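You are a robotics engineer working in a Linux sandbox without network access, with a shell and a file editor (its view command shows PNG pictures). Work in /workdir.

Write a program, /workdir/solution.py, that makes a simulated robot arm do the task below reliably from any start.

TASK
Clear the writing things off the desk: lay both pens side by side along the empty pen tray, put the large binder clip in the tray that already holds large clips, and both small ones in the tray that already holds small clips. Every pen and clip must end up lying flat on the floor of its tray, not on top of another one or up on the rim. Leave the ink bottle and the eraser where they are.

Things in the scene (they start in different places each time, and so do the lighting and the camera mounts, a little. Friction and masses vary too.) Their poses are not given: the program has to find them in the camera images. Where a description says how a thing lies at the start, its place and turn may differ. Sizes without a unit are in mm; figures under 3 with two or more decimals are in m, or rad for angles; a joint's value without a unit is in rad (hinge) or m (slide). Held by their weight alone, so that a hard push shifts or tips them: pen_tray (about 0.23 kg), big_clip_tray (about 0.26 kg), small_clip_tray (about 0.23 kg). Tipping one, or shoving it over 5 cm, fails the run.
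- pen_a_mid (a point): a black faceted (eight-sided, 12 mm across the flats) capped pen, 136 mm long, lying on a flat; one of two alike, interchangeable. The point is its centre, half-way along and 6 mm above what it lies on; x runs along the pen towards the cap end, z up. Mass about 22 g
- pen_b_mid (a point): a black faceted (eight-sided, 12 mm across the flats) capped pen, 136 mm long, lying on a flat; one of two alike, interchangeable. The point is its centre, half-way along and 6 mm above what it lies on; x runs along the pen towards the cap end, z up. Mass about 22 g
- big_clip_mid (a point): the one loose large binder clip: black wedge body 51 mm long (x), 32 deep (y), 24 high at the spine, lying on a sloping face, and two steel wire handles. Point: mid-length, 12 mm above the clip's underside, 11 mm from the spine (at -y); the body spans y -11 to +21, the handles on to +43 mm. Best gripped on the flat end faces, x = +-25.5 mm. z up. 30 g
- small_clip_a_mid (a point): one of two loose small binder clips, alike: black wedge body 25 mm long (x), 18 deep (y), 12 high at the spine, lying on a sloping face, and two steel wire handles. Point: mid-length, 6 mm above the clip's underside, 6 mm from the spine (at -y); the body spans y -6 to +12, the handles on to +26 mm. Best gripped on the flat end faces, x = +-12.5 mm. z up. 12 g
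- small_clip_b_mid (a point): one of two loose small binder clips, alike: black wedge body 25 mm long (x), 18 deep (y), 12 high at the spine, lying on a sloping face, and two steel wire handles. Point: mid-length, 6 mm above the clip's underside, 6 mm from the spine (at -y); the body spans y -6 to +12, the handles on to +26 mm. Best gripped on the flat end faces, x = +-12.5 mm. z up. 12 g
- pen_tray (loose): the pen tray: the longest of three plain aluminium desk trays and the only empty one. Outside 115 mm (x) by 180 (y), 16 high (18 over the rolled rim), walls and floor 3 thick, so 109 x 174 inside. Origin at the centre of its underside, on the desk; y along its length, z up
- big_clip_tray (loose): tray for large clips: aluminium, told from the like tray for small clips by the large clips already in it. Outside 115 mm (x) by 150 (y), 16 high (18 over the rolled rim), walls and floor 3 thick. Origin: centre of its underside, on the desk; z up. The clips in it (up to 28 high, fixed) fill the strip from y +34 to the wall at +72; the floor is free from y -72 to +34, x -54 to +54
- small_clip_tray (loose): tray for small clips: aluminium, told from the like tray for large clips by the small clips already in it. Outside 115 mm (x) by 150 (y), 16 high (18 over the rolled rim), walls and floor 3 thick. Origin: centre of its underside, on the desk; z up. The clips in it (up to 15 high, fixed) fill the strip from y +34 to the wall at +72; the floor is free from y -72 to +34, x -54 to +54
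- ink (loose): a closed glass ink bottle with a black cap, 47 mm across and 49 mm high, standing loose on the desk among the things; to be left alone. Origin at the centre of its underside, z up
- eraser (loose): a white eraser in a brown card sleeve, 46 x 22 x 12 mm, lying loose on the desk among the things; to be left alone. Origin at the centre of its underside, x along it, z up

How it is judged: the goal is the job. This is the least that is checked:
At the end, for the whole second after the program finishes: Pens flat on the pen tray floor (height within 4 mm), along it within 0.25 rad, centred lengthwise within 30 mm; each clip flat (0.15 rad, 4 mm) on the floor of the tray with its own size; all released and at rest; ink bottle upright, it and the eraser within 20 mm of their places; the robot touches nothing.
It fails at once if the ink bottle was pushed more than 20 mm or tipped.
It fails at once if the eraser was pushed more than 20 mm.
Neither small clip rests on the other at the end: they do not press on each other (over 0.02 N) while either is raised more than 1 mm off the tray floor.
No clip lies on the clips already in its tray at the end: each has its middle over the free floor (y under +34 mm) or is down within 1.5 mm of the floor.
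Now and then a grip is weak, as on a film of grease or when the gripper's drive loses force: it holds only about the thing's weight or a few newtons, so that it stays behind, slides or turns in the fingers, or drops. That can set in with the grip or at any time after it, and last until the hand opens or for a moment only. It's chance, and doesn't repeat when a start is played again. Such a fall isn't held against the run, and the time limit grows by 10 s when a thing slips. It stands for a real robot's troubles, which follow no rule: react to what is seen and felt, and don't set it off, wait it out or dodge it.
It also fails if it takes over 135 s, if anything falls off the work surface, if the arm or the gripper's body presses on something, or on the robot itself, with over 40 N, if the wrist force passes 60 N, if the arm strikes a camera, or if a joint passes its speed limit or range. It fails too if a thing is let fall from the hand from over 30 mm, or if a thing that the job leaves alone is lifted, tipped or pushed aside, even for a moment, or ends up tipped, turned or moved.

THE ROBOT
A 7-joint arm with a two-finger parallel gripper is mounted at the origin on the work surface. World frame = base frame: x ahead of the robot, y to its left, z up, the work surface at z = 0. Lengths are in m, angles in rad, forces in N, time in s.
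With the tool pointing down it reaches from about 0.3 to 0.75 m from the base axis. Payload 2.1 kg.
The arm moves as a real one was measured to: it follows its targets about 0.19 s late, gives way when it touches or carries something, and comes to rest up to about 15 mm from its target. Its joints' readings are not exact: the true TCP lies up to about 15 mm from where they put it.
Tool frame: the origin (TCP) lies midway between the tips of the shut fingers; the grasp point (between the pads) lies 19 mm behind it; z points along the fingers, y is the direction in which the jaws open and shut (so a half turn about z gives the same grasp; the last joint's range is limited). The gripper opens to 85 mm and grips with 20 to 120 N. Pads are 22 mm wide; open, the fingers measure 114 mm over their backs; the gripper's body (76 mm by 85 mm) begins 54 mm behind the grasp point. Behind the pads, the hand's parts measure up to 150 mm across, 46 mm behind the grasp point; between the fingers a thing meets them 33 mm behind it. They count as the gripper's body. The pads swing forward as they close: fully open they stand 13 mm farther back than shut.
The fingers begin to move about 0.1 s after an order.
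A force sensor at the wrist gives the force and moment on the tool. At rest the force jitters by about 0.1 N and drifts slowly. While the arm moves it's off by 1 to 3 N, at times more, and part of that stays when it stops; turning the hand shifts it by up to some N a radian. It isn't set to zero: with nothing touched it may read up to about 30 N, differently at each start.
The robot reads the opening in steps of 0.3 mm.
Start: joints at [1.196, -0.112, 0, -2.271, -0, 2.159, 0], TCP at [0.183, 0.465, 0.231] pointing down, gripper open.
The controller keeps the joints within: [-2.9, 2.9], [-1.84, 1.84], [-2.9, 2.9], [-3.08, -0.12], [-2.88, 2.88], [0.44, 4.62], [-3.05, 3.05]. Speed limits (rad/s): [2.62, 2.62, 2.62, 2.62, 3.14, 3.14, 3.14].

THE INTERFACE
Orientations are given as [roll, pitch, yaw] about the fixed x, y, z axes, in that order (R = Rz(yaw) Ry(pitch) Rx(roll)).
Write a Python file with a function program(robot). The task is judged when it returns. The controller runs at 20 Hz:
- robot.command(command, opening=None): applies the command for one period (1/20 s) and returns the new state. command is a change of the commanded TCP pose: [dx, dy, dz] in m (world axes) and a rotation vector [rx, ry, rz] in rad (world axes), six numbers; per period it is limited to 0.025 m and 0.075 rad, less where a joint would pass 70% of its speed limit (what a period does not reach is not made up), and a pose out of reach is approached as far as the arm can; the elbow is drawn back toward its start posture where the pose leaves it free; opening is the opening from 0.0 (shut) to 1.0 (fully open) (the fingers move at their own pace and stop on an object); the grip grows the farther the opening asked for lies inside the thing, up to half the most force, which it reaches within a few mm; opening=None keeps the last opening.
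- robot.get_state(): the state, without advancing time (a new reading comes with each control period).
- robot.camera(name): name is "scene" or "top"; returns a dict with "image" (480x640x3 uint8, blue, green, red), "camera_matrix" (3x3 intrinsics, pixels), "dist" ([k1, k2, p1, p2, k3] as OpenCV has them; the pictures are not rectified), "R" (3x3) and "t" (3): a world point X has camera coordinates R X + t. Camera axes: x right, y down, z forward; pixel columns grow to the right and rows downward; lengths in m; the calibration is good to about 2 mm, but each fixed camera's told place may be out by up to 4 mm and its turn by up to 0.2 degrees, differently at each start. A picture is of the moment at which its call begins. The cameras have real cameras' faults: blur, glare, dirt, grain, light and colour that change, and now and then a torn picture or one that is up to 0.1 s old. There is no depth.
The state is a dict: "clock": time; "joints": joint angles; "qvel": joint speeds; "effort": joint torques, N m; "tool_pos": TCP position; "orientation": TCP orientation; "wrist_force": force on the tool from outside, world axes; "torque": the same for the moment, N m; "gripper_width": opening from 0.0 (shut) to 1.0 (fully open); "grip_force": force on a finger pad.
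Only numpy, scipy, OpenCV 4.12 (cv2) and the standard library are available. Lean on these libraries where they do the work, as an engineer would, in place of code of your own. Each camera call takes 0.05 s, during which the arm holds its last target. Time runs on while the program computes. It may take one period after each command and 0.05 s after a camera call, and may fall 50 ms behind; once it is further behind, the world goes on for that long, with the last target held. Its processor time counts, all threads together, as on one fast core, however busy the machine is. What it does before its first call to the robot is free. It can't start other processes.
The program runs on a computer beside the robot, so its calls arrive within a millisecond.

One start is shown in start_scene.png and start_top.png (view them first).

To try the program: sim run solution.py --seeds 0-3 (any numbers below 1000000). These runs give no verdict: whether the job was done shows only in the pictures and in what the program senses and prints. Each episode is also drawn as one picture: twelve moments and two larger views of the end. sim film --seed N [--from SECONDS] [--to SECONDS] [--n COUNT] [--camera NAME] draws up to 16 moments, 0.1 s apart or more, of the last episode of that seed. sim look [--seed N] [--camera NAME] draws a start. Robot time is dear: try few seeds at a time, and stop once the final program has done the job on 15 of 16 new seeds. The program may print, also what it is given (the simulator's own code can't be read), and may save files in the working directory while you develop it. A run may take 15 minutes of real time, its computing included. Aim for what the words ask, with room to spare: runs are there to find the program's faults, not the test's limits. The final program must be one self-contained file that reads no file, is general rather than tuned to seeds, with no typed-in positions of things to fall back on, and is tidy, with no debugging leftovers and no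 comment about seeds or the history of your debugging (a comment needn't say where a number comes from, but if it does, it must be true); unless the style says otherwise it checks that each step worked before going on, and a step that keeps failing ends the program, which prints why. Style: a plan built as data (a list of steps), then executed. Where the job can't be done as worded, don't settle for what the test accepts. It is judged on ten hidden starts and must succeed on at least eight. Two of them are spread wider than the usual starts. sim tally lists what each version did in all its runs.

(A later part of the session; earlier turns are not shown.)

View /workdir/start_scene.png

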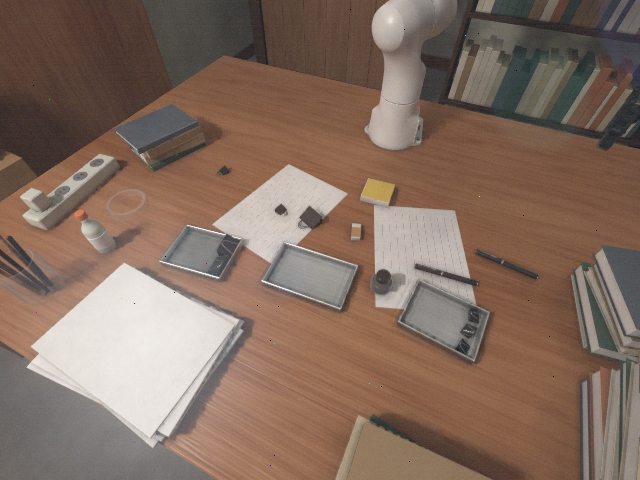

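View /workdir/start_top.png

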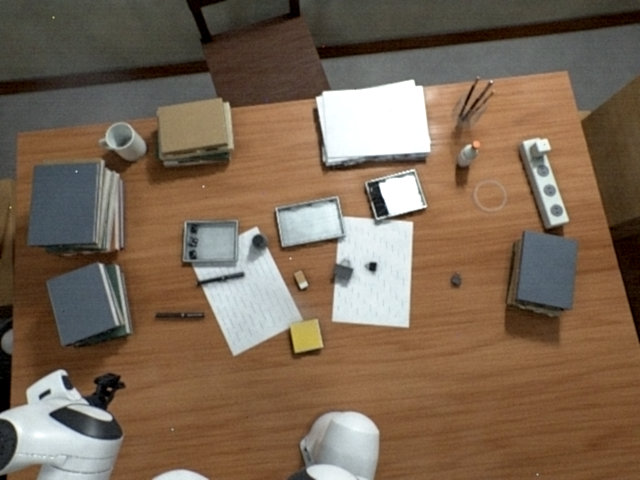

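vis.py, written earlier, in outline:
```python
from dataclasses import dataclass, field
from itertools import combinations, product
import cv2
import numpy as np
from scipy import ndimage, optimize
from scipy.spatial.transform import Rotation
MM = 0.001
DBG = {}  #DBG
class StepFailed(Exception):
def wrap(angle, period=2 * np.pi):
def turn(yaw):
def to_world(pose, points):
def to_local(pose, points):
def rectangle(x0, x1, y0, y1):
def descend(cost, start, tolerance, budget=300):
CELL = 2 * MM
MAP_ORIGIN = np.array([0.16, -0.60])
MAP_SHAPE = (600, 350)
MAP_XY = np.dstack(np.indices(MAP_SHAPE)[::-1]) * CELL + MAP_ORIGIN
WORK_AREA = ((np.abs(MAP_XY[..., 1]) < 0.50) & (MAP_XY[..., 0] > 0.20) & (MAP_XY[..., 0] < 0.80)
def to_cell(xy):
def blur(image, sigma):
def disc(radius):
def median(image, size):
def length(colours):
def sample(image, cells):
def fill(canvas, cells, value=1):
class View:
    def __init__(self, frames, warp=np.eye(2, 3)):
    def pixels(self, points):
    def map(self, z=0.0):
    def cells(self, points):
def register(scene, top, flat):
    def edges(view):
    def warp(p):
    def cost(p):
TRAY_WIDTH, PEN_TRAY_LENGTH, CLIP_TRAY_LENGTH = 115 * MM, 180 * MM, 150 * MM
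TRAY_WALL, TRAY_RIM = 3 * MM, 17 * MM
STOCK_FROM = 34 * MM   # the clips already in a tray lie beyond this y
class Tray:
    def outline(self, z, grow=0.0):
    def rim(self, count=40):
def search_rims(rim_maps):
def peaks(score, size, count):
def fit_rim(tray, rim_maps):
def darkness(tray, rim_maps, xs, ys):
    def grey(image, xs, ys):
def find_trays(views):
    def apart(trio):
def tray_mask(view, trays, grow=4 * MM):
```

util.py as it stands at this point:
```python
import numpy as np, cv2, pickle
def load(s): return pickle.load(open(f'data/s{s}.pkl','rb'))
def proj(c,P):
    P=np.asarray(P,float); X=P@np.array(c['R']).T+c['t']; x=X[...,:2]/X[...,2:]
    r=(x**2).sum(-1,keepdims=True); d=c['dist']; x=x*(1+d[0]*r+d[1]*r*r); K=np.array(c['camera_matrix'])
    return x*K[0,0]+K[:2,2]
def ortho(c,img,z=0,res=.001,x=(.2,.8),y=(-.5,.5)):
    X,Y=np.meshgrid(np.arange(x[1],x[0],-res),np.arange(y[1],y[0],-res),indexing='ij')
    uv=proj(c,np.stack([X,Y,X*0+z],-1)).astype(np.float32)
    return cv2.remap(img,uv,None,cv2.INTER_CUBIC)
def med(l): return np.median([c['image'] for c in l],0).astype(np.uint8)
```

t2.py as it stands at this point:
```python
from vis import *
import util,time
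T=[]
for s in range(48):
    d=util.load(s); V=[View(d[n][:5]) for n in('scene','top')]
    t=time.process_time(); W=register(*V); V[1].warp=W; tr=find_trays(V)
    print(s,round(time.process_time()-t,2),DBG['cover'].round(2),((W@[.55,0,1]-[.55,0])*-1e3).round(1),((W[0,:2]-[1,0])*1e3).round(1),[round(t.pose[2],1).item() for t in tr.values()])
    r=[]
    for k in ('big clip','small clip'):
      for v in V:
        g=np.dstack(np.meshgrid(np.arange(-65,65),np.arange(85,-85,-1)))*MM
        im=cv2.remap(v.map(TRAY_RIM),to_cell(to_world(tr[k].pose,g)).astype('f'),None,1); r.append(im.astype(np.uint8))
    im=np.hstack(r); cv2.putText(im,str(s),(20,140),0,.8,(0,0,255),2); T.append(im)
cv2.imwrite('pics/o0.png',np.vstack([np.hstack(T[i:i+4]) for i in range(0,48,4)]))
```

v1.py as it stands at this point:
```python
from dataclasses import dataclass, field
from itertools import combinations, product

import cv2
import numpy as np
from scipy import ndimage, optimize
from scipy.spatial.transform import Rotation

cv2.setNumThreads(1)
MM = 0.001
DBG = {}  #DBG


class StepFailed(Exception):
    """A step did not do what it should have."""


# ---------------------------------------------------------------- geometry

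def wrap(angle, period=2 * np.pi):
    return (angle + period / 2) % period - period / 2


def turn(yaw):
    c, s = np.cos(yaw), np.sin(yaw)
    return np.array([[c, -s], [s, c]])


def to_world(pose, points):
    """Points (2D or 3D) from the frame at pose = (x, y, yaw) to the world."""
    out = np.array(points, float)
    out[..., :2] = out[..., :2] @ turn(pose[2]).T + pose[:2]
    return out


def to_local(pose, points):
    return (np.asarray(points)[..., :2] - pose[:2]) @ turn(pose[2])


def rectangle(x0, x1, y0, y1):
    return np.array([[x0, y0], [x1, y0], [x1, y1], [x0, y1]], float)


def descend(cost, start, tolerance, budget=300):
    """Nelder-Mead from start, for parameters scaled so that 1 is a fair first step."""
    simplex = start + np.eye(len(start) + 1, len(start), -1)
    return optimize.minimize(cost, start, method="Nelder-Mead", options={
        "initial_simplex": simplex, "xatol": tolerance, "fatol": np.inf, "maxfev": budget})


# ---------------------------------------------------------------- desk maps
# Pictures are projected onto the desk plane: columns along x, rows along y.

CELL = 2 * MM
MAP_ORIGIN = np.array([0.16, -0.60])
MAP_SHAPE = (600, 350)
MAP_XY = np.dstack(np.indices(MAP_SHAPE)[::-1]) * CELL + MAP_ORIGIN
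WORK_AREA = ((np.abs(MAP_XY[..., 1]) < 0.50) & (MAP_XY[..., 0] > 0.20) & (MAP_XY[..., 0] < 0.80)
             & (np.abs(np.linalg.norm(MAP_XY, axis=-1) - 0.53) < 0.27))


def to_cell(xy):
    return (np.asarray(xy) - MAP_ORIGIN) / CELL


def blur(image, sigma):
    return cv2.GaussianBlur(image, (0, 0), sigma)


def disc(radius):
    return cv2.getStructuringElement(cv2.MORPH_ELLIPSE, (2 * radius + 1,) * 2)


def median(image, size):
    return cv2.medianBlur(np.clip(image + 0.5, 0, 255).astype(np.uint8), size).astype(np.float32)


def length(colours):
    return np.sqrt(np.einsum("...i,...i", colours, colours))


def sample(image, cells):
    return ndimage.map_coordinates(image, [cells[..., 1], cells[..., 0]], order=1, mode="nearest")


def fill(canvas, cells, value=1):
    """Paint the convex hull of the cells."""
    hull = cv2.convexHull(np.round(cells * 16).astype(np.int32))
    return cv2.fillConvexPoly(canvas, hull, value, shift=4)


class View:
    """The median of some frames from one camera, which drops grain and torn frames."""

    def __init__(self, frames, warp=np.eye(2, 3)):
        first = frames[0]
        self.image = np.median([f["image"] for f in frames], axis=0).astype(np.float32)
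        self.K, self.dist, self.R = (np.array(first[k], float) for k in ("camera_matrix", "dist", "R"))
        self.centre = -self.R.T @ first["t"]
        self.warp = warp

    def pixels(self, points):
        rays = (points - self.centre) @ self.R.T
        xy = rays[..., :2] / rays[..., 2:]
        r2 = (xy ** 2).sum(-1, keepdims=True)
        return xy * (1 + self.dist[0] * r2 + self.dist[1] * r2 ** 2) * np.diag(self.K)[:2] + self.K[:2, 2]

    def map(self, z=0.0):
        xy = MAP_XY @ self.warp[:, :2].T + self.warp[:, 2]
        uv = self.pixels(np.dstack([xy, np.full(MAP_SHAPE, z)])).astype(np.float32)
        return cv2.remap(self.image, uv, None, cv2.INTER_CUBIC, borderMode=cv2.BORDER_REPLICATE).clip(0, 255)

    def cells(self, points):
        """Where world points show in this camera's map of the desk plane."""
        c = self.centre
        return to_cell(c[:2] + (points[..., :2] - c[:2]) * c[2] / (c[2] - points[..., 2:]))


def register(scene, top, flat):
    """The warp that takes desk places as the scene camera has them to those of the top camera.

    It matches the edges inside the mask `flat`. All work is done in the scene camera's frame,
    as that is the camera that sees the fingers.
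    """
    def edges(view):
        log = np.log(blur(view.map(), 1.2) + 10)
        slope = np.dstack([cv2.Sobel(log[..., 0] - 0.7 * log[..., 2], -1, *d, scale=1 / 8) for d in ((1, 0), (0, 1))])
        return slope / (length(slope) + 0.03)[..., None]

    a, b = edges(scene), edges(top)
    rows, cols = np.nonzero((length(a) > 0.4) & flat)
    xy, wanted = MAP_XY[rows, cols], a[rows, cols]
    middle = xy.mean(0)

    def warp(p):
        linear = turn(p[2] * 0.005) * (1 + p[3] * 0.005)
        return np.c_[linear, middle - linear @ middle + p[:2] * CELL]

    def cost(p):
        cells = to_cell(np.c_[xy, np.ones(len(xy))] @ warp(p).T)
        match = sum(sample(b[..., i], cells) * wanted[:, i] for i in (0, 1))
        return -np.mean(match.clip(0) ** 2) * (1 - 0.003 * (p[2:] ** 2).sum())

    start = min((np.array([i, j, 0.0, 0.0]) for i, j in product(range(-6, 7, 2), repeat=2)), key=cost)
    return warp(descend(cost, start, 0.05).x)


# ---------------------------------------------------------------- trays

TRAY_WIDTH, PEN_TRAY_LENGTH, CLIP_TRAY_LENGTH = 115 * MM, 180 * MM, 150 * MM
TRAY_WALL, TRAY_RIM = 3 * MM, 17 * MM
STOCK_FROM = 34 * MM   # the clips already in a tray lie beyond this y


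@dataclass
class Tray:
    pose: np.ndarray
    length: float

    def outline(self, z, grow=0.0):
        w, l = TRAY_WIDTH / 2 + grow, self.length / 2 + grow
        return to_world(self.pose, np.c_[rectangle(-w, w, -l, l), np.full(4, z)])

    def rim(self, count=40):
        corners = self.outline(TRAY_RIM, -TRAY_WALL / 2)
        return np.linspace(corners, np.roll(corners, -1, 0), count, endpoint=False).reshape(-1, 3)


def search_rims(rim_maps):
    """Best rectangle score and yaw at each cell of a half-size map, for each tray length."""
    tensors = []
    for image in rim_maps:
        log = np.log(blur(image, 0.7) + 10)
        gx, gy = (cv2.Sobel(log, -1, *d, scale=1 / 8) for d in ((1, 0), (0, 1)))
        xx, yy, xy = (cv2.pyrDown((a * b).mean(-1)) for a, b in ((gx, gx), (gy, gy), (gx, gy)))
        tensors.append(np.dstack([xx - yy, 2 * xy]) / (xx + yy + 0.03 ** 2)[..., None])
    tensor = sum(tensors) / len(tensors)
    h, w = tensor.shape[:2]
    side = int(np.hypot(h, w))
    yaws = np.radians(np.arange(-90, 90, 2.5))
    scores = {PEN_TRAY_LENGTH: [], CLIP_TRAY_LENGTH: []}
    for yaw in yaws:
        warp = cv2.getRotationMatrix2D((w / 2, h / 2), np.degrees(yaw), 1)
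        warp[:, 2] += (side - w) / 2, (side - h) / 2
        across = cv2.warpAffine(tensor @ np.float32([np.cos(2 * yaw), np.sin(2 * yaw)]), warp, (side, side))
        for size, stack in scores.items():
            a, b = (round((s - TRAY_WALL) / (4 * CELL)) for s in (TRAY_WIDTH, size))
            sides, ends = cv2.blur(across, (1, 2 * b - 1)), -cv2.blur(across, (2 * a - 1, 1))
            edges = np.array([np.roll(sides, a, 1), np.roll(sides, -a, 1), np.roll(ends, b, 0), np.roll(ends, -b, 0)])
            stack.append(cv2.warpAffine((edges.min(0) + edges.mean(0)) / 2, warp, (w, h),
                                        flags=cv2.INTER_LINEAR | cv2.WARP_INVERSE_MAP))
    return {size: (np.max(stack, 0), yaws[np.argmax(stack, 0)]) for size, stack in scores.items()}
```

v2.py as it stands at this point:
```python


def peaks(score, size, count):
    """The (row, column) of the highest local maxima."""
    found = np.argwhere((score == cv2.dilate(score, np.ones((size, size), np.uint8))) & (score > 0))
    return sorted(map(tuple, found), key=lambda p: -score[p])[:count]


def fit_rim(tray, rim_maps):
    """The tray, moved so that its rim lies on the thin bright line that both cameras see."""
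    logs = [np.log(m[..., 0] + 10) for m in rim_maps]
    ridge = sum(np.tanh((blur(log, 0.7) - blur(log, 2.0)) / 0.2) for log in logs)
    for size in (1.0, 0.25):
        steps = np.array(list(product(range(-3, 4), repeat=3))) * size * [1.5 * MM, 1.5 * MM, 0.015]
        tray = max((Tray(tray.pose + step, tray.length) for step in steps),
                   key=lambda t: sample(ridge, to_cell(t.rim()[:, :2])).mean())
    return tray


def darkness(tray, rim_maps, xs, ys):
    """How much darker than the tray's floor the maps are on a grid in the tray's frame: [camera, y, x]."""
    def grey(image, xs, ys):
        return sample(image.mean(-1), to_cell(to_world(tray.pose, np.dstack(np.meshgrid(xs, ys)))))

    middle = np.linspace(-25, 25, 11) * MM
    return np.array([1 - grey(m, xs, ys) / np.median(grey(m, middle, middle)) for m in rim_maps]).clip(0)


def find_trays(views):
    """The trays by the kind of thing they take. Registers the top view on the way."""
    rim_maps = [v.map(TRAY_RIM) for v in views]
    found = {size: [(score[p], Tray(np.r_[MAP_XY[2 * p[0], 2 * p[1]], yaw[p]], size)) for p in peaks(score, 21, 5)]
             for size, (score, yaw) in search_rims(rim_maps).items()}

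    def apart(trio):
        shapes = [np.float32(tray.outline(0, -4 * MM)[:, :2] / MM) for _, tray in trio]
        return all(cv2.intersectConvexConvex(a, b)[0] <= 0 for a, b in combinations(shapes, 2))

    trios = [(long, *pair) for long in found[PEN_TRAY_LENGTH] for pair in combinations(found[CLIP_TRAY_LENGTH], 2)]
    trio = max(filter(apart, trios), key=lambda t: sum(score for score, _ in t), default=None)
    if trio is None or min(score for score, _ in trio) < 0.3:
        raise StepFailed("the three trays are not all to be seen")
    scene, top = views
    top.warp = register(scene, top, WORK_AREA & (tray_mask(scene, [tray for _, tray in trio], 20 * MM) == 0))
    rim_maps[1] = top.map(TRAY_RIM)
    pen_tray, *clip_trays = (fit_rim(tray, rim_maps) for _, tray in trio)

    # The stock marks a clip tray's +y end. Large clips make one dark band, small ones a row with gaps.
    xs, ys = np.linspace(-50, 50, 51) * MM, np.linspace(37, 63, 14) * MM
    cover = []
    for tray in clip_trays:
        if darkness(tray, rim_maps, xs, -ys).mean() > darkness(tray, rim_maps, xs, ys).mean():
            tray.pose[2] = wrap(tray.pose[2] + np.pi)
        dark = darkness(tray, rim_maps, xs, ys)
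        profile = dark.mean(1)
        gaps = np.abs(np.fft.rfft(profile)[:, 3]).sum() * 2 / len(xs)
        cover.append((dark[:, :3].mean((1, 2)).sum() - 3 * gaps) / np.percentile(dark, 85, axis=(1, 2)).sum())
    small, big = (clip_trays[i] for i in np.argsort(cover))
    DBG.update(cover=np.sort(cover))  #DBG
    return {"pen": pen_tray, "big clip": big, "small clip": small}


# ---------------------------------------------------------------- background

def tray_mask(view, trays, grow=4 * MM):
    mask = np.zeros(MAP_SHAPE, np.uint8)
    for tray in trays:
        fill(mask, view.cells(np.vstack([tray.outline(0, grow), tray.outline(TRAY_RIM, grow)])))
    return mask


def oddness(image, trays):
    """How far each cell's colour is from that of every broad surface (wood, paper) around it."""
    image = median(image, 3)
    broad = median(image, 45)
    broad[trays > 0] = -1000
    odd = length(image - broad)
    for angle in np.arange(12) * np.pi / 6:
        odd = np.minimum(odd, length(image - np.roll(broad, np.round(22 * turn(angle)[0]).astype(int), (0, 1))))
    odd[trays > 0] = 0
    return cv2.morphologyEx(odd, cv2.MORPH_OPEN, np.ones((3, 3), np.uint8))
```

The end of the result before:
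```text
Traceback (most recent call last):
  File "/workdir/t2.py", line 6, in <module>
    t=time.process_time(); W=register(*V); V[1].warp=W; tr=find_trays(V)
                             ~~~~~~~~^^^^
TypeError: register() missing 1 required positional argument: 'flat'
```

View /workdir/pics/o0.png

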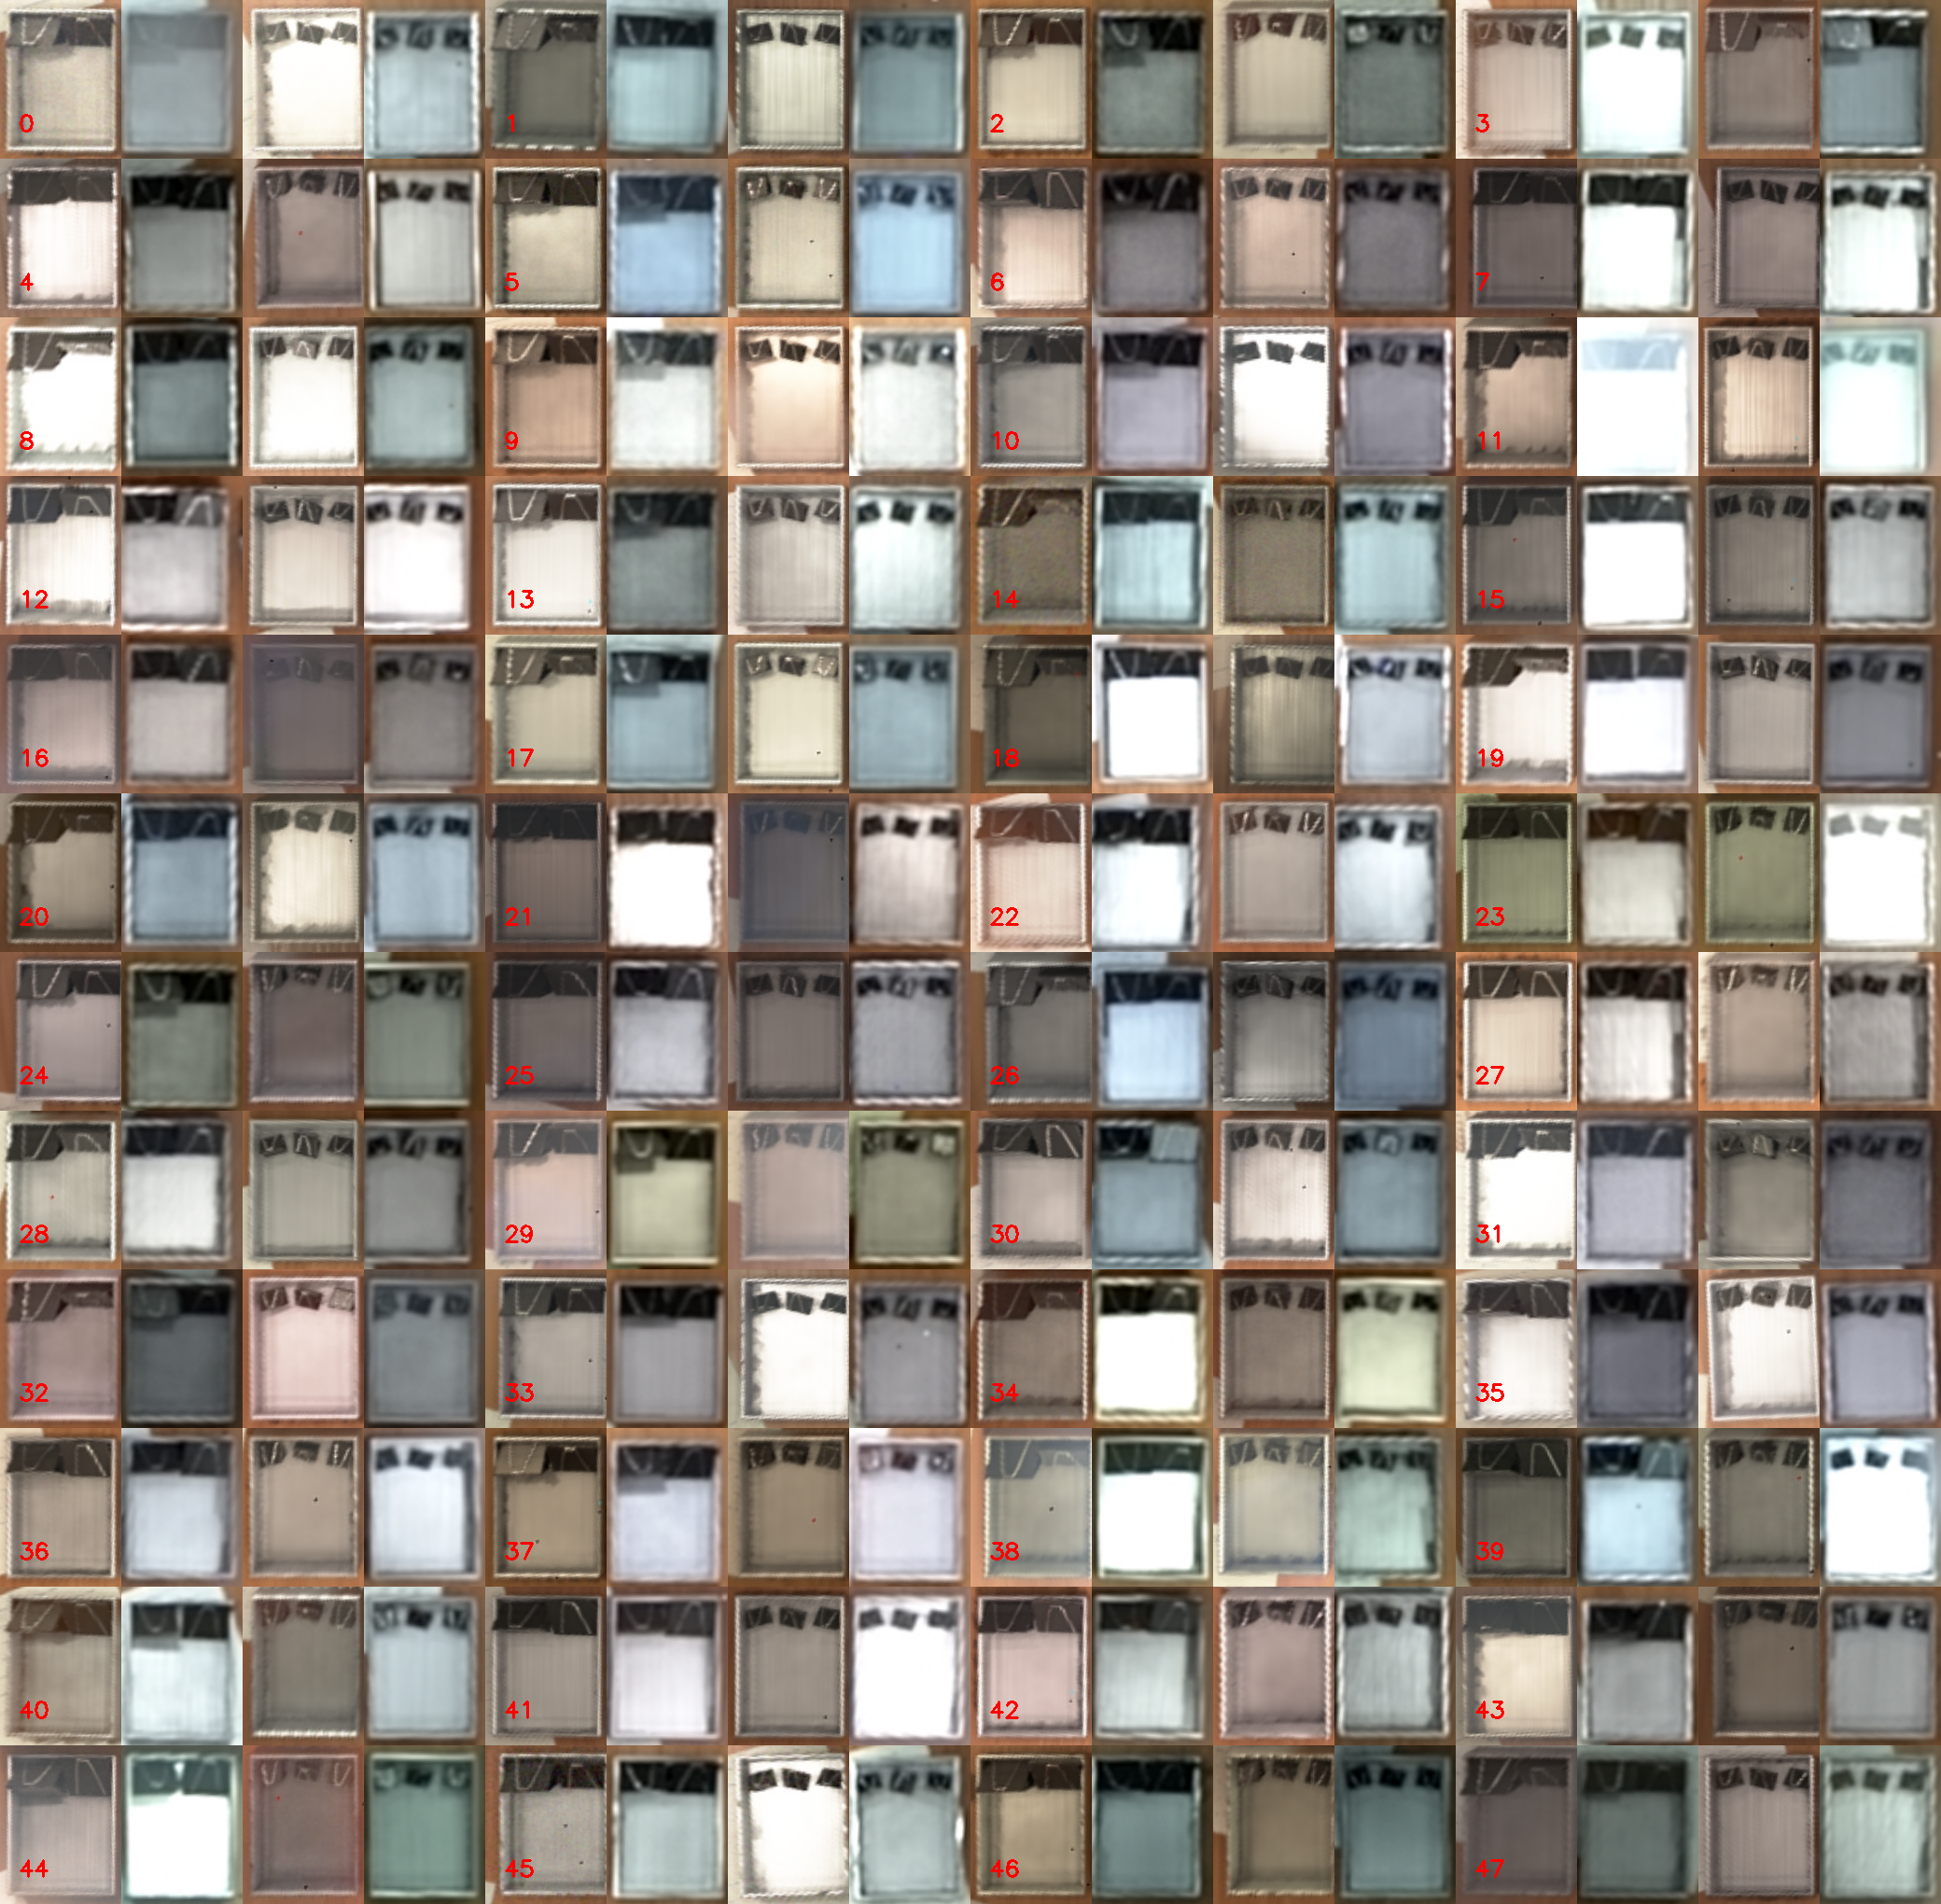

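```bash
cd /workdir; sed -i 's/W=register(\*V); V\[1\].warp=W; tr=find_trays(V)/tr=find_trays(V); W=V[1].warp/' t2.py; export OMP_NUM_THREADS=1; python3 t2.py && python3 -c "
from vis import *
import util
T=[]
for s in (0,7,11,18):
    d=util.load(s); V=[View(d[n][:5]) for n in('scene','top')]; find_trays(V)
    g=[np.log(v.map()[...,0]+10) for v in V]; g=[a-blur(a,6) for a in g]; g=[a/np.sqrt(blur(a*a,20)) for a in g]
    T.append(cv2.resize(np.dstack([g[0],g[0],g[1]])[100:500,40:290]*40+128,None,fx=2,fy=2).clip(0,255).astype(np.uint8))
cv2.imwrite('pics/o1.png',np.hstack(T))"
```

View /workdir/pics/o1.png

```text
0 0.55 [0.13 0.57] [-12.  -4.] [ 0. -0.] [-0.1, 0.1, -0.2]
1 0.52 [0.1  0.35] [ 3.1 -6.4] [ 6.2 -1.2] [0.1, -0.0, 0.0]
2 0.53 [0.09 0.6 ] [-6.5  1.8] [ 6.  -2.6] [-0.1, -0.1, -0.1]
3 0.52 [0.01 0.17] [-4.2  1.8] [ 7.4 -2.6] [0.0, -0.1, 0.0]
4 0.51 [-0.17  0.69] [-4. -0.] [ 0. -0.] [-0.1, -0.1, -0.0]
5 0.59 [0.16 0.81] [-0. -2.] [ 0. -0.] [-0.1, -0.1, -0.1]
6 0.51 [-0.13  0.79] [1.6 1.2] [ 6.3 -2. ] [-0.0, -0.1, 0.1]
7 0.51 [0.24 0.74] [-3.3  1. ] [ 1.9 -4. ] [-0.1, 0.1, -0.1]
8 0.52 [0.03 0.42] [0.3 1.1] [8.6 0.5] [0.1, -0.0, -0.1]
9 0.54 [0.02 0.56] [-9.8  1. ] [7.2 4.1] [0.1, 0.1, -0.1]
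10 0.51 [0.1  0.72] [-0.  4.] [ 0. -0.] [-0.1, 0.1, -0.1]
11 0.53 [0.1  0.38] [-1.  -2.4] [ 3.3 -8. ] [-0.1, -0.1, 0.0]
12 0.52 [0.26 0.4 ] [ 0.  -2.2] [ 8.2 -1.7] [-0.1, -0.1, 0.0]
13 0.52 [-0.03  0.67] [-7.1 -1.7] [ 4.4 -0.8] [-0.1, -0.1, 0.1]
14 0.62 [0.17 0.54] [-0. -2.] [ 0. -0.] [0.1, 0.1, -0.1]
15 0.52 [-0.04  0.5 ] [-0. -2.] [ 0. -0.] [-0.1, -0.0, 0.1]
16 0.5 [0.33 0.71] [3.8 7.9] [ 8.5 -1.1] [-0.0, 0.1, 0.1]
17 0.51 [0.15 0.38] [ 5.1 -5.4] [ 4.2 -1.5] [-0.0, 0.0, 0.0]
18 0.49 [-0.07  0.39] [-1.4  0.9] [11.9 -1.4] [-0.1, 0.0, 0.1]
19 0.54 [0.1  0.37] [-6. -2.] [ 0.1 -0.2] [-0.1, 0.0, -0.0]
20 0.53 [-0.07  0.47] [-2.4 -0.1] [ 6.2 -2.7] [0.0, 0.1, -0.1]
21 0.47 [-0.19  0.87] [-8. -6.] [ 0. -0.] [-0.1, -0.1, 0.0]
22 0.51 [-0.14  0.87] [-5.   3.4] [ 5.  -0.3] [0.0, 0.1, -0.1]
23 0.49 [-0.35  0.76] [-4.  4.] [ 0. -0.] [-0.1, -0.1, -0.0]
24 0.5 [0.   0.55] [ 2. -4.] [ 0. -0.] [0.0, -0.1, -0.0]
25 0.48 [0.14 0.62] [ 0.9 -3. ] [ 1.9 -4.9] [-0.0, 0.1, 0.1]
26 0.49 [0.32 0.54] [3.5 3.9] [6.1 0.6] [0.1, -0.1, -0.1]
27 0.49 [-0.05  0.78] [-2.5  4.5] [ 4.6 -3.6] [-0.0, -0.1, -0.1]
28 0.51 [0.29 0.57] [-0.4  0. ] [ 7.3 -1.8] [-0.1, 0.1, 0.1]
29 0.49 [-0.05  0.7 ] [ 2.3 -2.8] [ 5.5 -5.2] [-0.1, -0.0, 0.0]
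30 0.54 [0.04 0.19] [0.7 1. ] [ 6.7 -5.5] [0.0, -0.1, 0.0]
31 0.51 [0.41 0.51] [-12.  -4.] [ 0. -0.] [-0.0, -0.1, 0.1]
32 0.51 [-0.03  0.29] [-6. -8.] [ 0. -0.] [-0.1, 0.1, 0.0]
33 0.5 [0.17 0.69] [-4.1 -1.1] [ 8.  -1.8] [-0.1, 0.0, -0.1]
34 0.51 [-0.08  0.46] [-2. -0.] [ 0. -0.] [0.0, 0.1, 0.1]
35 0.5 [-0.07  0.76] [-2.1 -5.8] [ 4.  -4.6] [0.1, 0.1, -0.1]
36 0.51 [-0.24  0.73] [-1.4  4. ] [ 6.8 -1.8] [-0.0, 0.1, -0.0]
37 0.51 [-0.04  0.5 ] [0.4 3.2] [ 7.2 -5.4] [0.1, -0.1, 0.1]
38 0.52 [0.13 0.4 ] [-6.9 -6.6] [ 2.2 -3.8] [0.0, -0.0, -0.1]
39 0.49 [-0.48  0.5 ] [4. 4.] [ 0. -0.] [-0.1, -0.1, 0.0]
40 0.51 [-0.06  0.72] [6.  4.1] [0.  0.5] [-0.1, -0.0, -0.1]
41 0.51 [-0.28  0.78] [-0. -4.] [ 0. -0.] [0.1, 0.0, 0.1]
42 0.52 [-0.14  0.66] [-2. -0.] [ 0. -0.] [0.1, 0.1, 0.1]
43 0.5 [-0.07  0.86] [-0. -0.] [ 0. -0.] [0.1, -0.1, 0.1]
44 0.51 [0.21 0.76] [0.2 0.3] [6.  0.5] [0.1, -0.0, -0.0]
45 0.58 [-0.19  0.69] [-8.  2.] [ 0. -0.] [0.1, 0.0, 0.1]
46 0.54 [-0.15  0.76] [-2. -0.] [ 0. -0.] [0.0, 0.1, 0.0]
47 0.53 [0.08 0.64] [-7.2 -7.4] [7.4 2.8] [-0.1, 0.1, 0.1]
```

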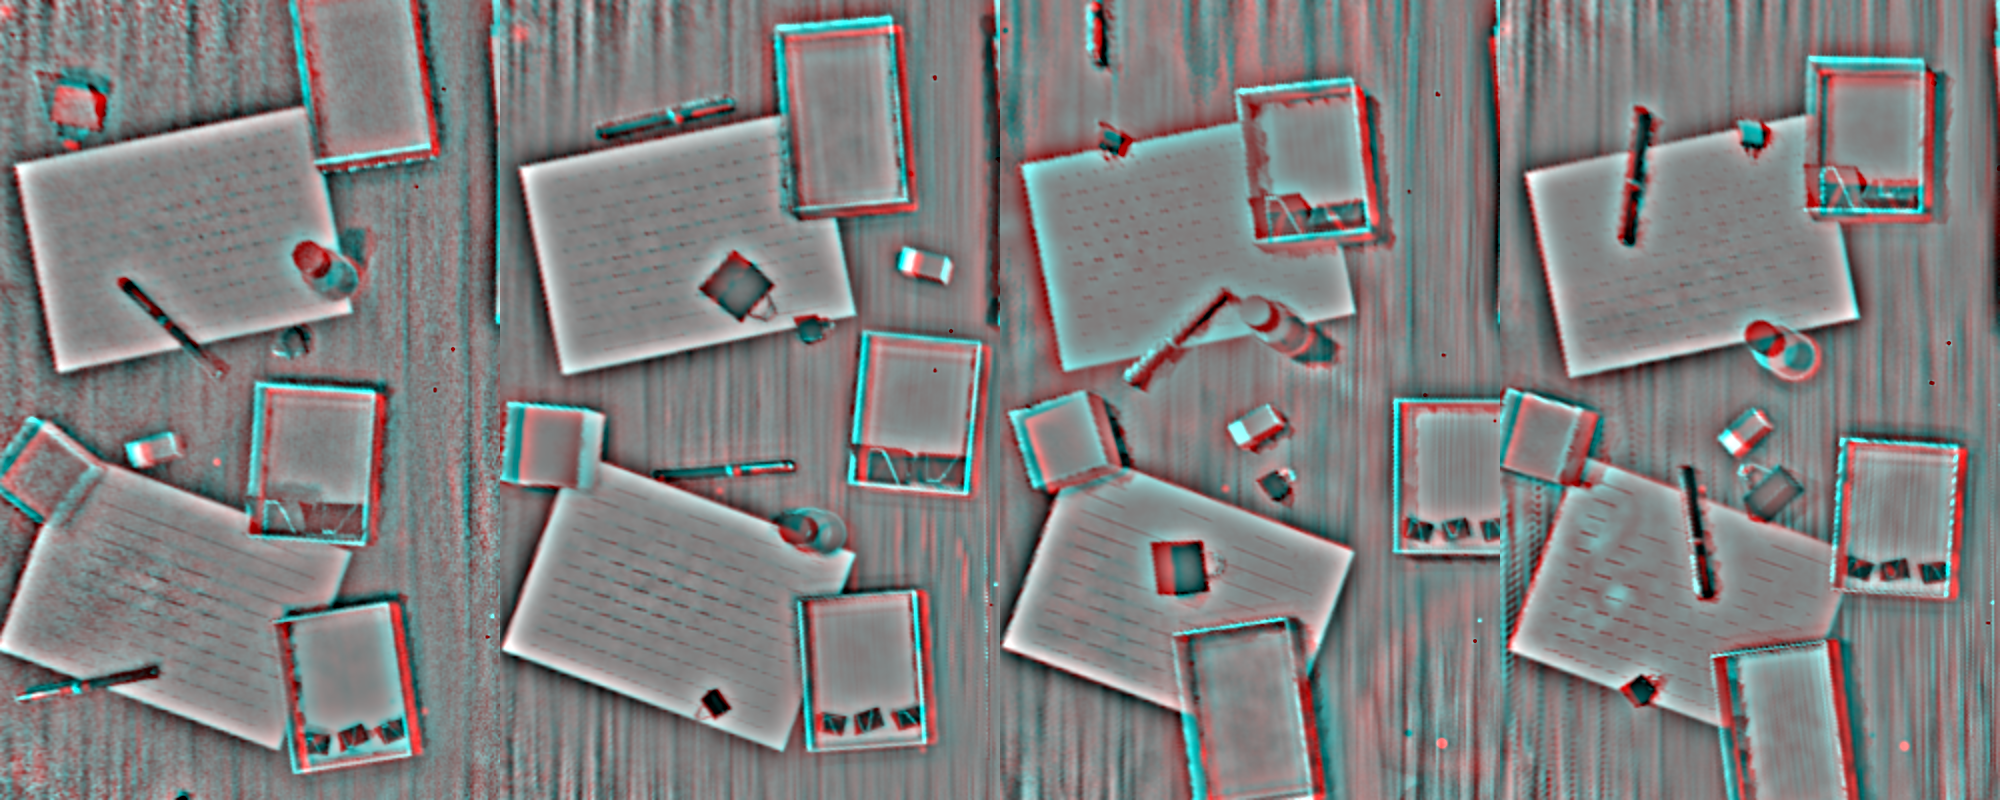

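```bash
cd /workdir; python3 - <<'E'
s=open('v1.py').read()
a=s.index('    def edges(view)'); b=s.index('    middle = xy')
s=s[:a]+'''    def edges(view):
        blue = blur(view.map()[..., 0], 1.2)
        slope = np.dstack([cv2.Sobel(blue, -1, *d, scale=1 / 8) / (blur(blue, 6) + 10) for d in ((1, 0), (0, 1))])
        return slope / (length(slope) + 0.08)[..., None]

    a, b = edges(scene), edges(top)
    xy = MAP_XY[(length(a) > 0.3) & flat]
    xy += np.random.default_rng(0).uniform(-0.5, 0.5, xy.shape) * CELL   # so that no shift is favoured by the grid
    wanted = np.column_stack([sample(a[..., i], to_cell(xy)) for i in (0, 1)])
'''+s[b:]
s=s.replace("1 - 0.003 *","1 - 0.005 *")
open('v1.py','w').write(s)
E
cat v1.py v2.py > vis.py; cat > t3.py <<'E'
from vis import *
import util
np.set_printoptions(precision=2,suppress=True,linewidth=200)
F=[];Ws=[]
for s in range(48):
    d=util.load(s); V=[View(d[n][:5]) for n in('scene','top')]; tr=find_trays(V); W=V[1].warp; Ws.append(np.r_[(W@[.55,0,1]-[.55,0])*-1e3,(W[0,:2]-[1,0])*1e3])
    M=[v.map(.010) for v in V]; f=[]
    for k in ('big clip','small clip'):
        xs,ys=np.arange(-52,53,2)*MM,np.arange(28,66,2)*MM
        D=darkness(tr[k],M,xs,ys); p=D[:,7:17].mean(1); n=np.percentile(D,90,axis=(1,2))+.1
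        w=np.hanning(len(xs)+20)[10:-10]; p=p-(p@w)[:,None]/w.sum()
        A=(p*w)@np.exp(2j*np.pi*xs/.035)/w.sum()*2
        f.append([*(-abs(A)/n),*(-A.real/n),-(A.real/n).sum(),*(D[:,3:6].mean((1,2))/n),(D[:,3:6].mean((1,2))/n).sum(),(D[:,3:6].mean((1,2))/n).sum()-2*(A.real/n).sum()])
    F.append(np.subtract(*f))
F=np.array(F);print(F.mean(0),F.std(0),F.min(0),F.argmin(0),sep='\n');print(np.mean(Ws,0),np.std(Ws,0))
E
OMP_NUM_THREADS=1 python3 t3.py
```

```text
[0.12 0.16 0.1  0.13 0.23 0.31 0.3  0.6  1.07]
[0.05 0.08 0.07 0.06 0.1  0.14 0.13 0.21 0.36]
[-0.03 -0.09 -0.06 -0.01  0.01 -0.05  0.06  0.09  0.11]
[14 30 31 29 31 26  0 31 31]
[-1.61 -0.39  2.58 -1.44] [4.19 3.57 2.95 2.17]
```

```bash
cd /workdir; python3 - <<'E'
s=open('v2.py').read()
a=s.index('    xs, ys = np.linspace(-50'); b=s.index('    small, big =')
s=s[:a]+'''    stock_maps = [v.map(10 * MM) for v in views]
    xs, ys = np.arange(-52, 53, 2) * MM, np.arange(34, 62, 2) * MM
    cover = []
    for tray in clip_trays:
        if darkness(tray, stock_maps, xs, -ys).mean() > darkness(tray, stock_maps, xs, ys).mean():
            tray.pose[2] = wrap(tray.pose[2] + np.pi)
        dark = darkness(tray, stock_maps, xs, ys)
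        dark /= np.percentile(dark, 90, axis=(1, 2), keepdims=True) + 0.1
        gaps = np.abs(np.fft.rfft(dark[:, 4:].mean(1), norm="forward")[:, 3]).sum()
        cover.append(dark[:, :3].mean((1, 2)).sum() - 4 * gaps)
'''+s[b:]
s=s.replace("def darkness(tray, rim_maps,","def darkness(tray, maps,").replace("for m in rim_maps]).clip(0)","for m in maps]).clip(0)")
open('v2.py','w').write(s)
E
cat > v3.py <<'E'


def paint_over(image, hole, known):
    """Fill the hole from known cells, along the line whose two ends agree best, which keeps paper edges straight."""
    rows, cols = np.nonzero(hole)
    steps = np.r_[1:12, 12:44, 2]
    angles = np.arange(32) * np.pi / 16
    pad = steps[-1]
    known = np.pad(known, pad)
    colours = np.pad(image, ((pad, pad), (pad, pad), (0, 0))).reshape(-1, 3)
    stride = known.shape[1]
    offsets = (np.round(np.outer(np.sin(angles), steps)) * stride + np.round(np.outer(np.cos(angles), steps)))
    rays = ((rows + pad) * stride + cols + pad).astype(np.int32)[:, None, None] + offsets.astype(np.int32)
    hits = known.ravel()[rays]
    first = hits.argmax(-1)
    ends = colours[np.take_along_axis(rays, first[..., None], -1)[..., 0]]
    reach = np.where(hits.any(-1), steps[first], 1e4)
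    (a, b), (ra, rb) = np.split(ends, 2, 1), np.split(reach, 2, 1)
    weight = ((length(a - b) + 6) * np.sqrt(ra + rb)) ** -4.0
    between = (a * rb[..., None] + b * ra[..., None]) / (ra + rb)[..., None]
    out = image.copy()
    out[rows, cols] = np.einsum("nd,ndc->nc", weight / weight.sum(1, keepdims=True), between)
    return out


# ---------------------------------------------------------------- shapes

@dataclass(eq=False)
class Shape:
    """A thing as flat-shaded convex parts, each (shade 0..2, corners, outward normal or None), and thin wires."""
    kind: str
    parts: list
    wires: list = field(default_factory=list)
    yaws: int = 12   # how many turns a search starts from

    def __post_init__(self):
        self.body = np.vstack([corners for _, corners, _ in self.parts])
        self.points = np.vstack([self.body, *self.wires])
        self.middle = (self.body.min(0) + self.body.max(0)) / [2, 2, 2.5]
        self.radius = length((self.points - self.middle)[:, :2]).max()
        self.height = self.points[:, 2].max()


def prism(outline, *heights):
    return np.array([[x, y, z] for z in heights for x, y in outline]) * MM


def circle(radius):
    return [radius * turn(angle)[0] for angle in np.arange(16) * np.pi / 8]


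def clip_shape(kind, half, spine, lip, height, reach):
    section = [(spine, 0), (spine, height), (lip, 2), (lip, 0)]
    corners = np.array([[x, y, z] for y, z in section for x in (-half, half)]) * MM
    loop = [(-0.52 * half, lip), (-0.27 * half, reach - 2), (0, reach - 1), (0.27 * half, reach - 2), (0.52 * half, lip)]
    return Shape(kind, [(0, corners, None), (1, corners[:4], np.array([0, -1, 0])),
                        (2, corners[2:6], np.array([0, height - 2, lip - spine]))],
                 [prism(loop, 1), prism(loop, 3.5)])


PEN = Shape("pen", [(0, np.vstack([prism(rectangle(-68, 68, -6, 6), 3.5, 8.5),
                                   prism(rectangle(-68, 68, -2.5, 2.5), 0, 12)]), None),
                    (1, prism(rectangle(-68, 68, -2.5, 2.5), 12), None)], yaws=1)
BIG_CLIP = clip_shape("big clip", 25.5, -11, 21, 24, 43)
SMALL_CLIP = clip_shape("small clip", 12.5, -6, 12, 12, 26)
INK = Shape("ink bottle", [(0, prism(circle(23.5), 0, 29), None), (1, prism(circle(15), 34, 49), None),
                           (2, prism(circle(15), 49), None)], yaws=1)
ERASER = Shape("eraser", [(0, prism(rectangle(-23, 23, -11, 11), 0, 12), None),
                          (1, prism(rectangle(-23, 8, -11, 11), 12), None),
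                          (2, prism(rectangle(8, 23, -11, 11), 12), None)])


@dataclass(eq=False)
class Thing:
    shape: Shape
    pose: np.ndarray     # x, y, yaw
    floor: float = 0.0   # height of what it lies on
    score: float = 0.0   # how well it explains the pictures

    def world(self, points):
        return to_world(self.pose, points) + [0, 0, self.floor]

    def mask(self, view, grow):
        return cv2.dilate(fill(np.zeros(MAP_SHAPE, np.uint8), view.cells(self.world(self.shape.points))), disc(grow)) > 0


# ---------------------------------------------------------------- fitting shapes to the pictures

FINE = 4   # shapes are drawn this much finer than the map
CAMERA_BLUR = {"scene": 0.6, "top": 1.1}   # in cells


@dataclass
class Sight:
    """One camera's map of the desk, ready to be searched."""
    view: View
    image: np.ndarray
    sigma: float
    dark: np.ndarray        # evidence for black things, 0..1
    taken: np.ndarray       # cells that are accounted for
    bare: np.ndarray = None         # cells that show nothing but wood or paper
    background: np.ndarray = None   # the map without the things, where that is known


class Patch:
    """The part of a sight around some guesses, against which drawn shapes are compared."""

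    def __init__(self, sight, guesses):
        self.view, self.sigma = sight.view, sight.sigma
        cells = np.vstack([self.view.cells(g.world(g.shape.points)) for g in guesses])
        self.corner = (cells.min(0).astype(int) - 8).clip(0, np.array(MAP_SHAPE[::-1]) - 8)
        end = np.maximum(cells.max(0).astype(int) + 10, self.corner + 8)
        box = np.s_[self.corner[1]:end[1], self.corner[0]:end[0]]
        image = sight.image[box]
        self.size = image.shape[:2]
        area = fill(np.zeros(self.size, np.uint8), cells - self.corner)
        if sight.background is None:
            body = np.vstack([self.view.cells(g.world(g.shape.body)) for g in guesses])
            known = sight.bare[box] & (cv2.dilate(fill(np.zeros_like(area), body - self.corner), disc(1)) == 0)
            background = paint_over(median(image, 5), ~known & ~sight.taken[box], known)
        else:
            background = sight.background[box]
        self.used = np.flatnonzero((cv2.dilate(area, disc(4)) > 0) & ~sight.taken[box])
        self.background = background.reshape(-1, 3)[self.used]
        self.change = image.reshape(-1, 3)[self.used] - self.background
        self.hue = self.background / (length(self.background)[:, None] + 1)
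        self.empty_misfit = self.misfit(self.change, 0, 0)

    def draw(self, thing):
        """The share of each used cell that each shade covers; the last shade is the wires'."""
        def fine(points):
            return (self.view.cells(thing.world(points)) - self.corner + 0.5) * FINE - 0.5

        canvas = np.zeros((self.size[0] * FINE, self.size[1] * FINE, 4), np.uint8)
        cv2.polylines(canvas, [np.int32(fine(w) * 16) for w in thing.shape.wires], False, (0, 0, 0, 255), 3, shift=4)
        eye = np.r_[to_local(thing.pose, self.view.centre), self.view.centre[2]]
        for shade, corners, normal in thing.shape.parts:
            if normal is None or normal @ eye > 0:
                fill(canvas, fine(corners), [255 * (i == shade) for i in range(4)])
        cover = cv2.resize(canvas, self.size[::-1], interpolation=cv2.INTER_AREA) / np.float32(255)
        return blur(cover, self.sigma).reshape(-1, 4)[self.used]

    def misfit(self, residual, body, wire):
        """Summed error. Shadows beside the body and glints on the wires count for less."""
        shadow = np.einsum("ni,ni->n", residual, self.hue).clip(max=0)
        error = np.einsum("ni,ni->n", residual, residual) - SHADOW * (1 - body) * shadow ** 2
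        return np.sqrt(error * (1 - WIRE * np.minimum(3 * wire, 1)) + 6 ** 2).sum() - 5 * len(residual) + 1

    def score(self, thing):
        """Log of how much better the patch is explained with the thing, its shades free, than without."""
        cover = self.draw(thing)
        total = cover.sum(1)
        shown = self.change + total[:, None] * self.background
        shades = np.linalg.solve(cover.T @ cover + 1e-3 * np.eye(4, dtype=np.float32), cover.T @ shown)
        return np.log(self.empty_misfit / self.misfit(shown - cover @ shades, total - cover[:, 3], cover[:, 3]))


SHADOW, WIRE = 0.7, 0.6


def fit_thing(sights, shape, xy, yaw=0.0, floor=0.0):
    """The pose near xy at which the shape best explains both cameras' pictures."""
    scale = np.array([CELL, CELL, 1.5 * CELL / shape.radius])

    def thing(p):
        x, y, angle = p * scale + [*xy, yaw]
        return Thing(shape, np.r_[[x, y] - turn(angle) @ shape.middle[:2], angle], floor)

    def cost(p):
        return -sum(patch.score(thing(p)) for patch in patches)

    starts = [np.array([0, 0, 2 * np.pi * i / shape.yaws]) / scale for i in range(shape.yaws)]
    patches = [Patch(sight, [thing(p) for p in starts]) for sight in sights]
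    rough = sorted((descend(cost, p, 0.5, 14) for p in starts), key=lambda r: r.fun)
    fine = sorted((descend(cost, r.x, 0.12, 70) for r in rough[:3]), key=lambda r: r.fun)
    best = thing(fine[0].x)
    best.score = -fine[0].fun
    best.margin = min([r.fun - fine[0].fun for r in fine + rough if abs(wrap((r.x - fine[0].x)[2] * scale[2])) > .5], default=0)  #DBG
    return best


def evidence(sights, maps, z):
    """The cameras' maps summed as they line up at height z."""
    points = np.dstack([MAP_XY, np.full(MAP_SHAPE, z)])
    return sum(cv2.remap(m * ~s.taken, s.view.cells(points).astype(np.float32), None, cv2.INTER_LINEAR)
               for s, m in zip(sights, maps)) / len(sights)


def spots(sights, shape, count, maps=None):
    """The likeliest (xy, yaw) for the shape: dark blobs, or bars, of about its size."""
    dark = evidence(sights, maps or [s.dark for s in sights], shape.middle[2])
    if shape is PEN:
        yaws = np.arange(45) * np.pi / 45
        grid = np.dstack(np.mgrid[-20:21, -20:21][::-1]) * 2 * CELL
        small, scores = cv2.pyrDown(dark), []
        for yaw in yaws:
            along, across = np.abs(grid @ turn(yaw)).transpose(2, 0, 1)
            bar = (along < 68 * MM) & (across < 5 * MM)
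            beside = (along < 68 * MM) & (np.abs(across - 16 * MM) < 4 * MM)
            scores.append(cv2.filter2D(small, -1, bar / bar.sum() - beside / beside.sum()))
        score, yaw = np.max(scores, 0), yaws[np.argmax(scores, 0)]
    else:
        sigma = np.sqrt(np.ptp(shape.body, axis=0)[:2].prod()) / CELL / 3
        score = (blur(dark, sigma) - blur(dark, 2 * sigma))[::2, ::2]
        yaw = np.zeros_like(score)
    score = score * WORK_AREA[::2, ::2]
    return [(MAP_XY[::2, ::2][p], yaw[p]) for p in peaks(score, 7, count) if score[p] > 0.4 * score.max()]


def take(sights, thing):
    for sight in sights:
        sight.taken |= thing.mask(sight.view, 2)
    return thing


def scaled(values):
    """Scaled so that the strongest marks on the desk come to 1."""
    return (values / max(np.percentile(values[WORK_AREA], 99.5), 1e-3)).clip(0, 1).astype(np.float32)


def first_sight(view, sigma, trays):
    image, on_tray = view.map(), tray_mask(view, trays)
    odd = scaled(oddness(image, on_tray))
    red = blur(image[..., 2], 0.7)
    around = cv2.morphologyEx(red, cv2.MORPH_CLOSE, np.ones((35, 35), np.uint8))
    dark = np.sqrt(odd * scaled((around - red) / (around + 10) * (on_tray == 0)))
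    bare = (cv2.dilate(np.uint8(dark > 0.35), disc(3)) | on_tray) == 0
    return Sight(view, image, sigma, dark, on_tray > 0, bare)


def find_things(sights):
    """The pens, the clips, the ink bottle and the eraser on the open desk."""
    def candidates(shape, count, maps=None):
        found = [fit_thing(sights, shape, *spot) for spot in spots(sights, shape, count, maps)]
        DBG[shape.kind] = [round(float(t.score), 2) for t in found]  #DBG
        return found

    def best_pair(pairs):
        pair = max((p for p in pairs if not overlap(*p)), key=lambda p: p[0].score + p[1].score, default=None)
        if pair is None:
            raise StepFailed("not all the things are to be seen")
        return [take(sights, thing) for thing in pair]

    things = best_pair(combinations(candidates(PEN, 4), 2))
    things += best_pair(product(candidates(BIG_CLIP, 3), candidates(INK, 3)))
    things += best_pair(combinations(candidates(SMALL_CLIP, 4), 2))
    # The eraser has the colours of the desk and the paper, so any small mark may be it.
    marks = [scaled(cv2.erode(length(s.image - median(s.image, 27)), disc(1)) * ~s.taken) for s in sights]
    return things + [max(candidates(ERASER, 4, marks), key=lambda t: t.score)]


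def overlap(a, b):
    hulls = [cv2.convexHull(np.float32(t.world(t.shape.body)[:, :2] / MM)) for t in (a, b)]
    return cv2.intersectConvexConvex(*hulls)[0] > 0.25 * min(map(cv2.contourArea, hulls))
E
cat v1.py v2.py v3.py > vis.py
cat > t4.py <<'E'
from vis import *
import util,time,sys,pickle
from multiprocessing import Pool
def crop(v,t,n=88):
    r=max(t.shape.radius*1.25,.03)*(1.5 if t.shape.kind[0]=='i' else 1); c=v.cells(t.world(t.shape.middle)); k=n/2/(r/CELL)
    im=cv2.warpAffine(v.map(),np.array([[k,0,n/2-k*c[0]],[0,k,n/2-k*c[1]]]),(n,n)); im=((im-im.min())*255/(np.ptp(im)+1)).astype(np.uint8)
    f=lambda p:np.int32(((v.cells(t.world(p))-c)*k+n/2)*16)
    cv2.polylines(im,[cv2.convexHull(f(t.shape.body))],True,(0,255,0),1,shift=4)
    cv2.polylines(im,[f(w) for w in t.shape.wires[:1]],False,(255,255,0),1,shift=4)
    return im
def run(s):
    d=util.load(s); V=[View(d[n][:5]) for n in('scene','top')]
    t=time.process_time(); tr=find_trays(V); S=[first_sight(v,g,tr.values()) for v,g in zip(V,CAMERA_BLUR.values())]
    th=find_things(S)
    txt=f"{s} {time.process_time()-t:.1f}s {np.diff(DBG.pop('cover'))[0]:.2f} "+' '.join(f'{k[0]}{v}' for k,v in DBG.items())+' m '+' '.join(f'{t.margin:.2f}' for t in th if t.shape.wires)
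    im=np.vstack([np.hstack([crop(v,t) for t in th]) for v in V]); cv2.putText(im,str(s),(2,20),0,.7,(0,0,255),2)
    return txt,im,[(t.shape.kind,t.pose) for t in th],{k:t.pose for k,t in tr.items()}
if __name__=='__main__':
    a,b=map(int,sys.argv[1:3]); R=Pool(4).map(run,range(a,b))
    for r in R: print(r[0])
    pickle.dump([r[2:] for r in R],open(f'data/fit{a}.pkl','wb'))
    for k in range(0,len(R),24): cv2.imwrite(f'pics/o{k//24}.png',np.vstack([np.hstack([r[1] for r in R[i:i+3]]) for i in range(k,k+24,3)]))
E
OMP_NUM_THREADS=1 python3 t4.py 0 48
```

```text
multiprocessing.pool.RemoteTraceback: 
"""
Traceback (most recent call last):
  File "/workdir/t4.py", line 14, in run
    th=find_things(S)
  File "/workdir/vis.py", line 519, in find_things
    things = best_pair(combinations(candidates(PEN, 4), 2))
                                    ~~~~~~~~~~^^^^^^^^
  File "/workdir/vis.py", line 509, in candidates
    found = [fit_thing(sights, shape, *spot) for spot in spots(sights, shape, count, maps)]
             ~~~~~~~~~^^^^^^^^^^^^^^^^^^^^^^
  File "/workdir/vis.py", line 448, in fit_thing
    patches = [Patch(sight, [thing(p) for p in starts]) for sight in sights]
               ~~~~~^^^^^^^^^^^^^^^^^^^^^^^^^^^^^^^^^^^
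  File "/workdir/vis.py", line 395, in __init__
    background = paint_over(median(image, 5), ~known & ~sight.taken[box], known)
  File "/workdir/vis.py", line 289, in paint_over
    hits = known.ravel()[rays]
           ~~~~~~~~~~~~~^^^^^^
IndexError: index 5953 is out of bounds for axis 0 with size 5928
"""

The above exception was the direct cause of the following exception:

Traceback (most recent call last):
  File "/workdir/t4.py", line 19, in <module>
    a,b=map(int,sys.argv[1:3]); R=Pool(4).map(run,range(a,b))
                                  ~~~~~~~~~~~^^^^^^^^^^^^^^^^
IndexError: index 5953 is out of bounds for axis 0 with size 5928
```

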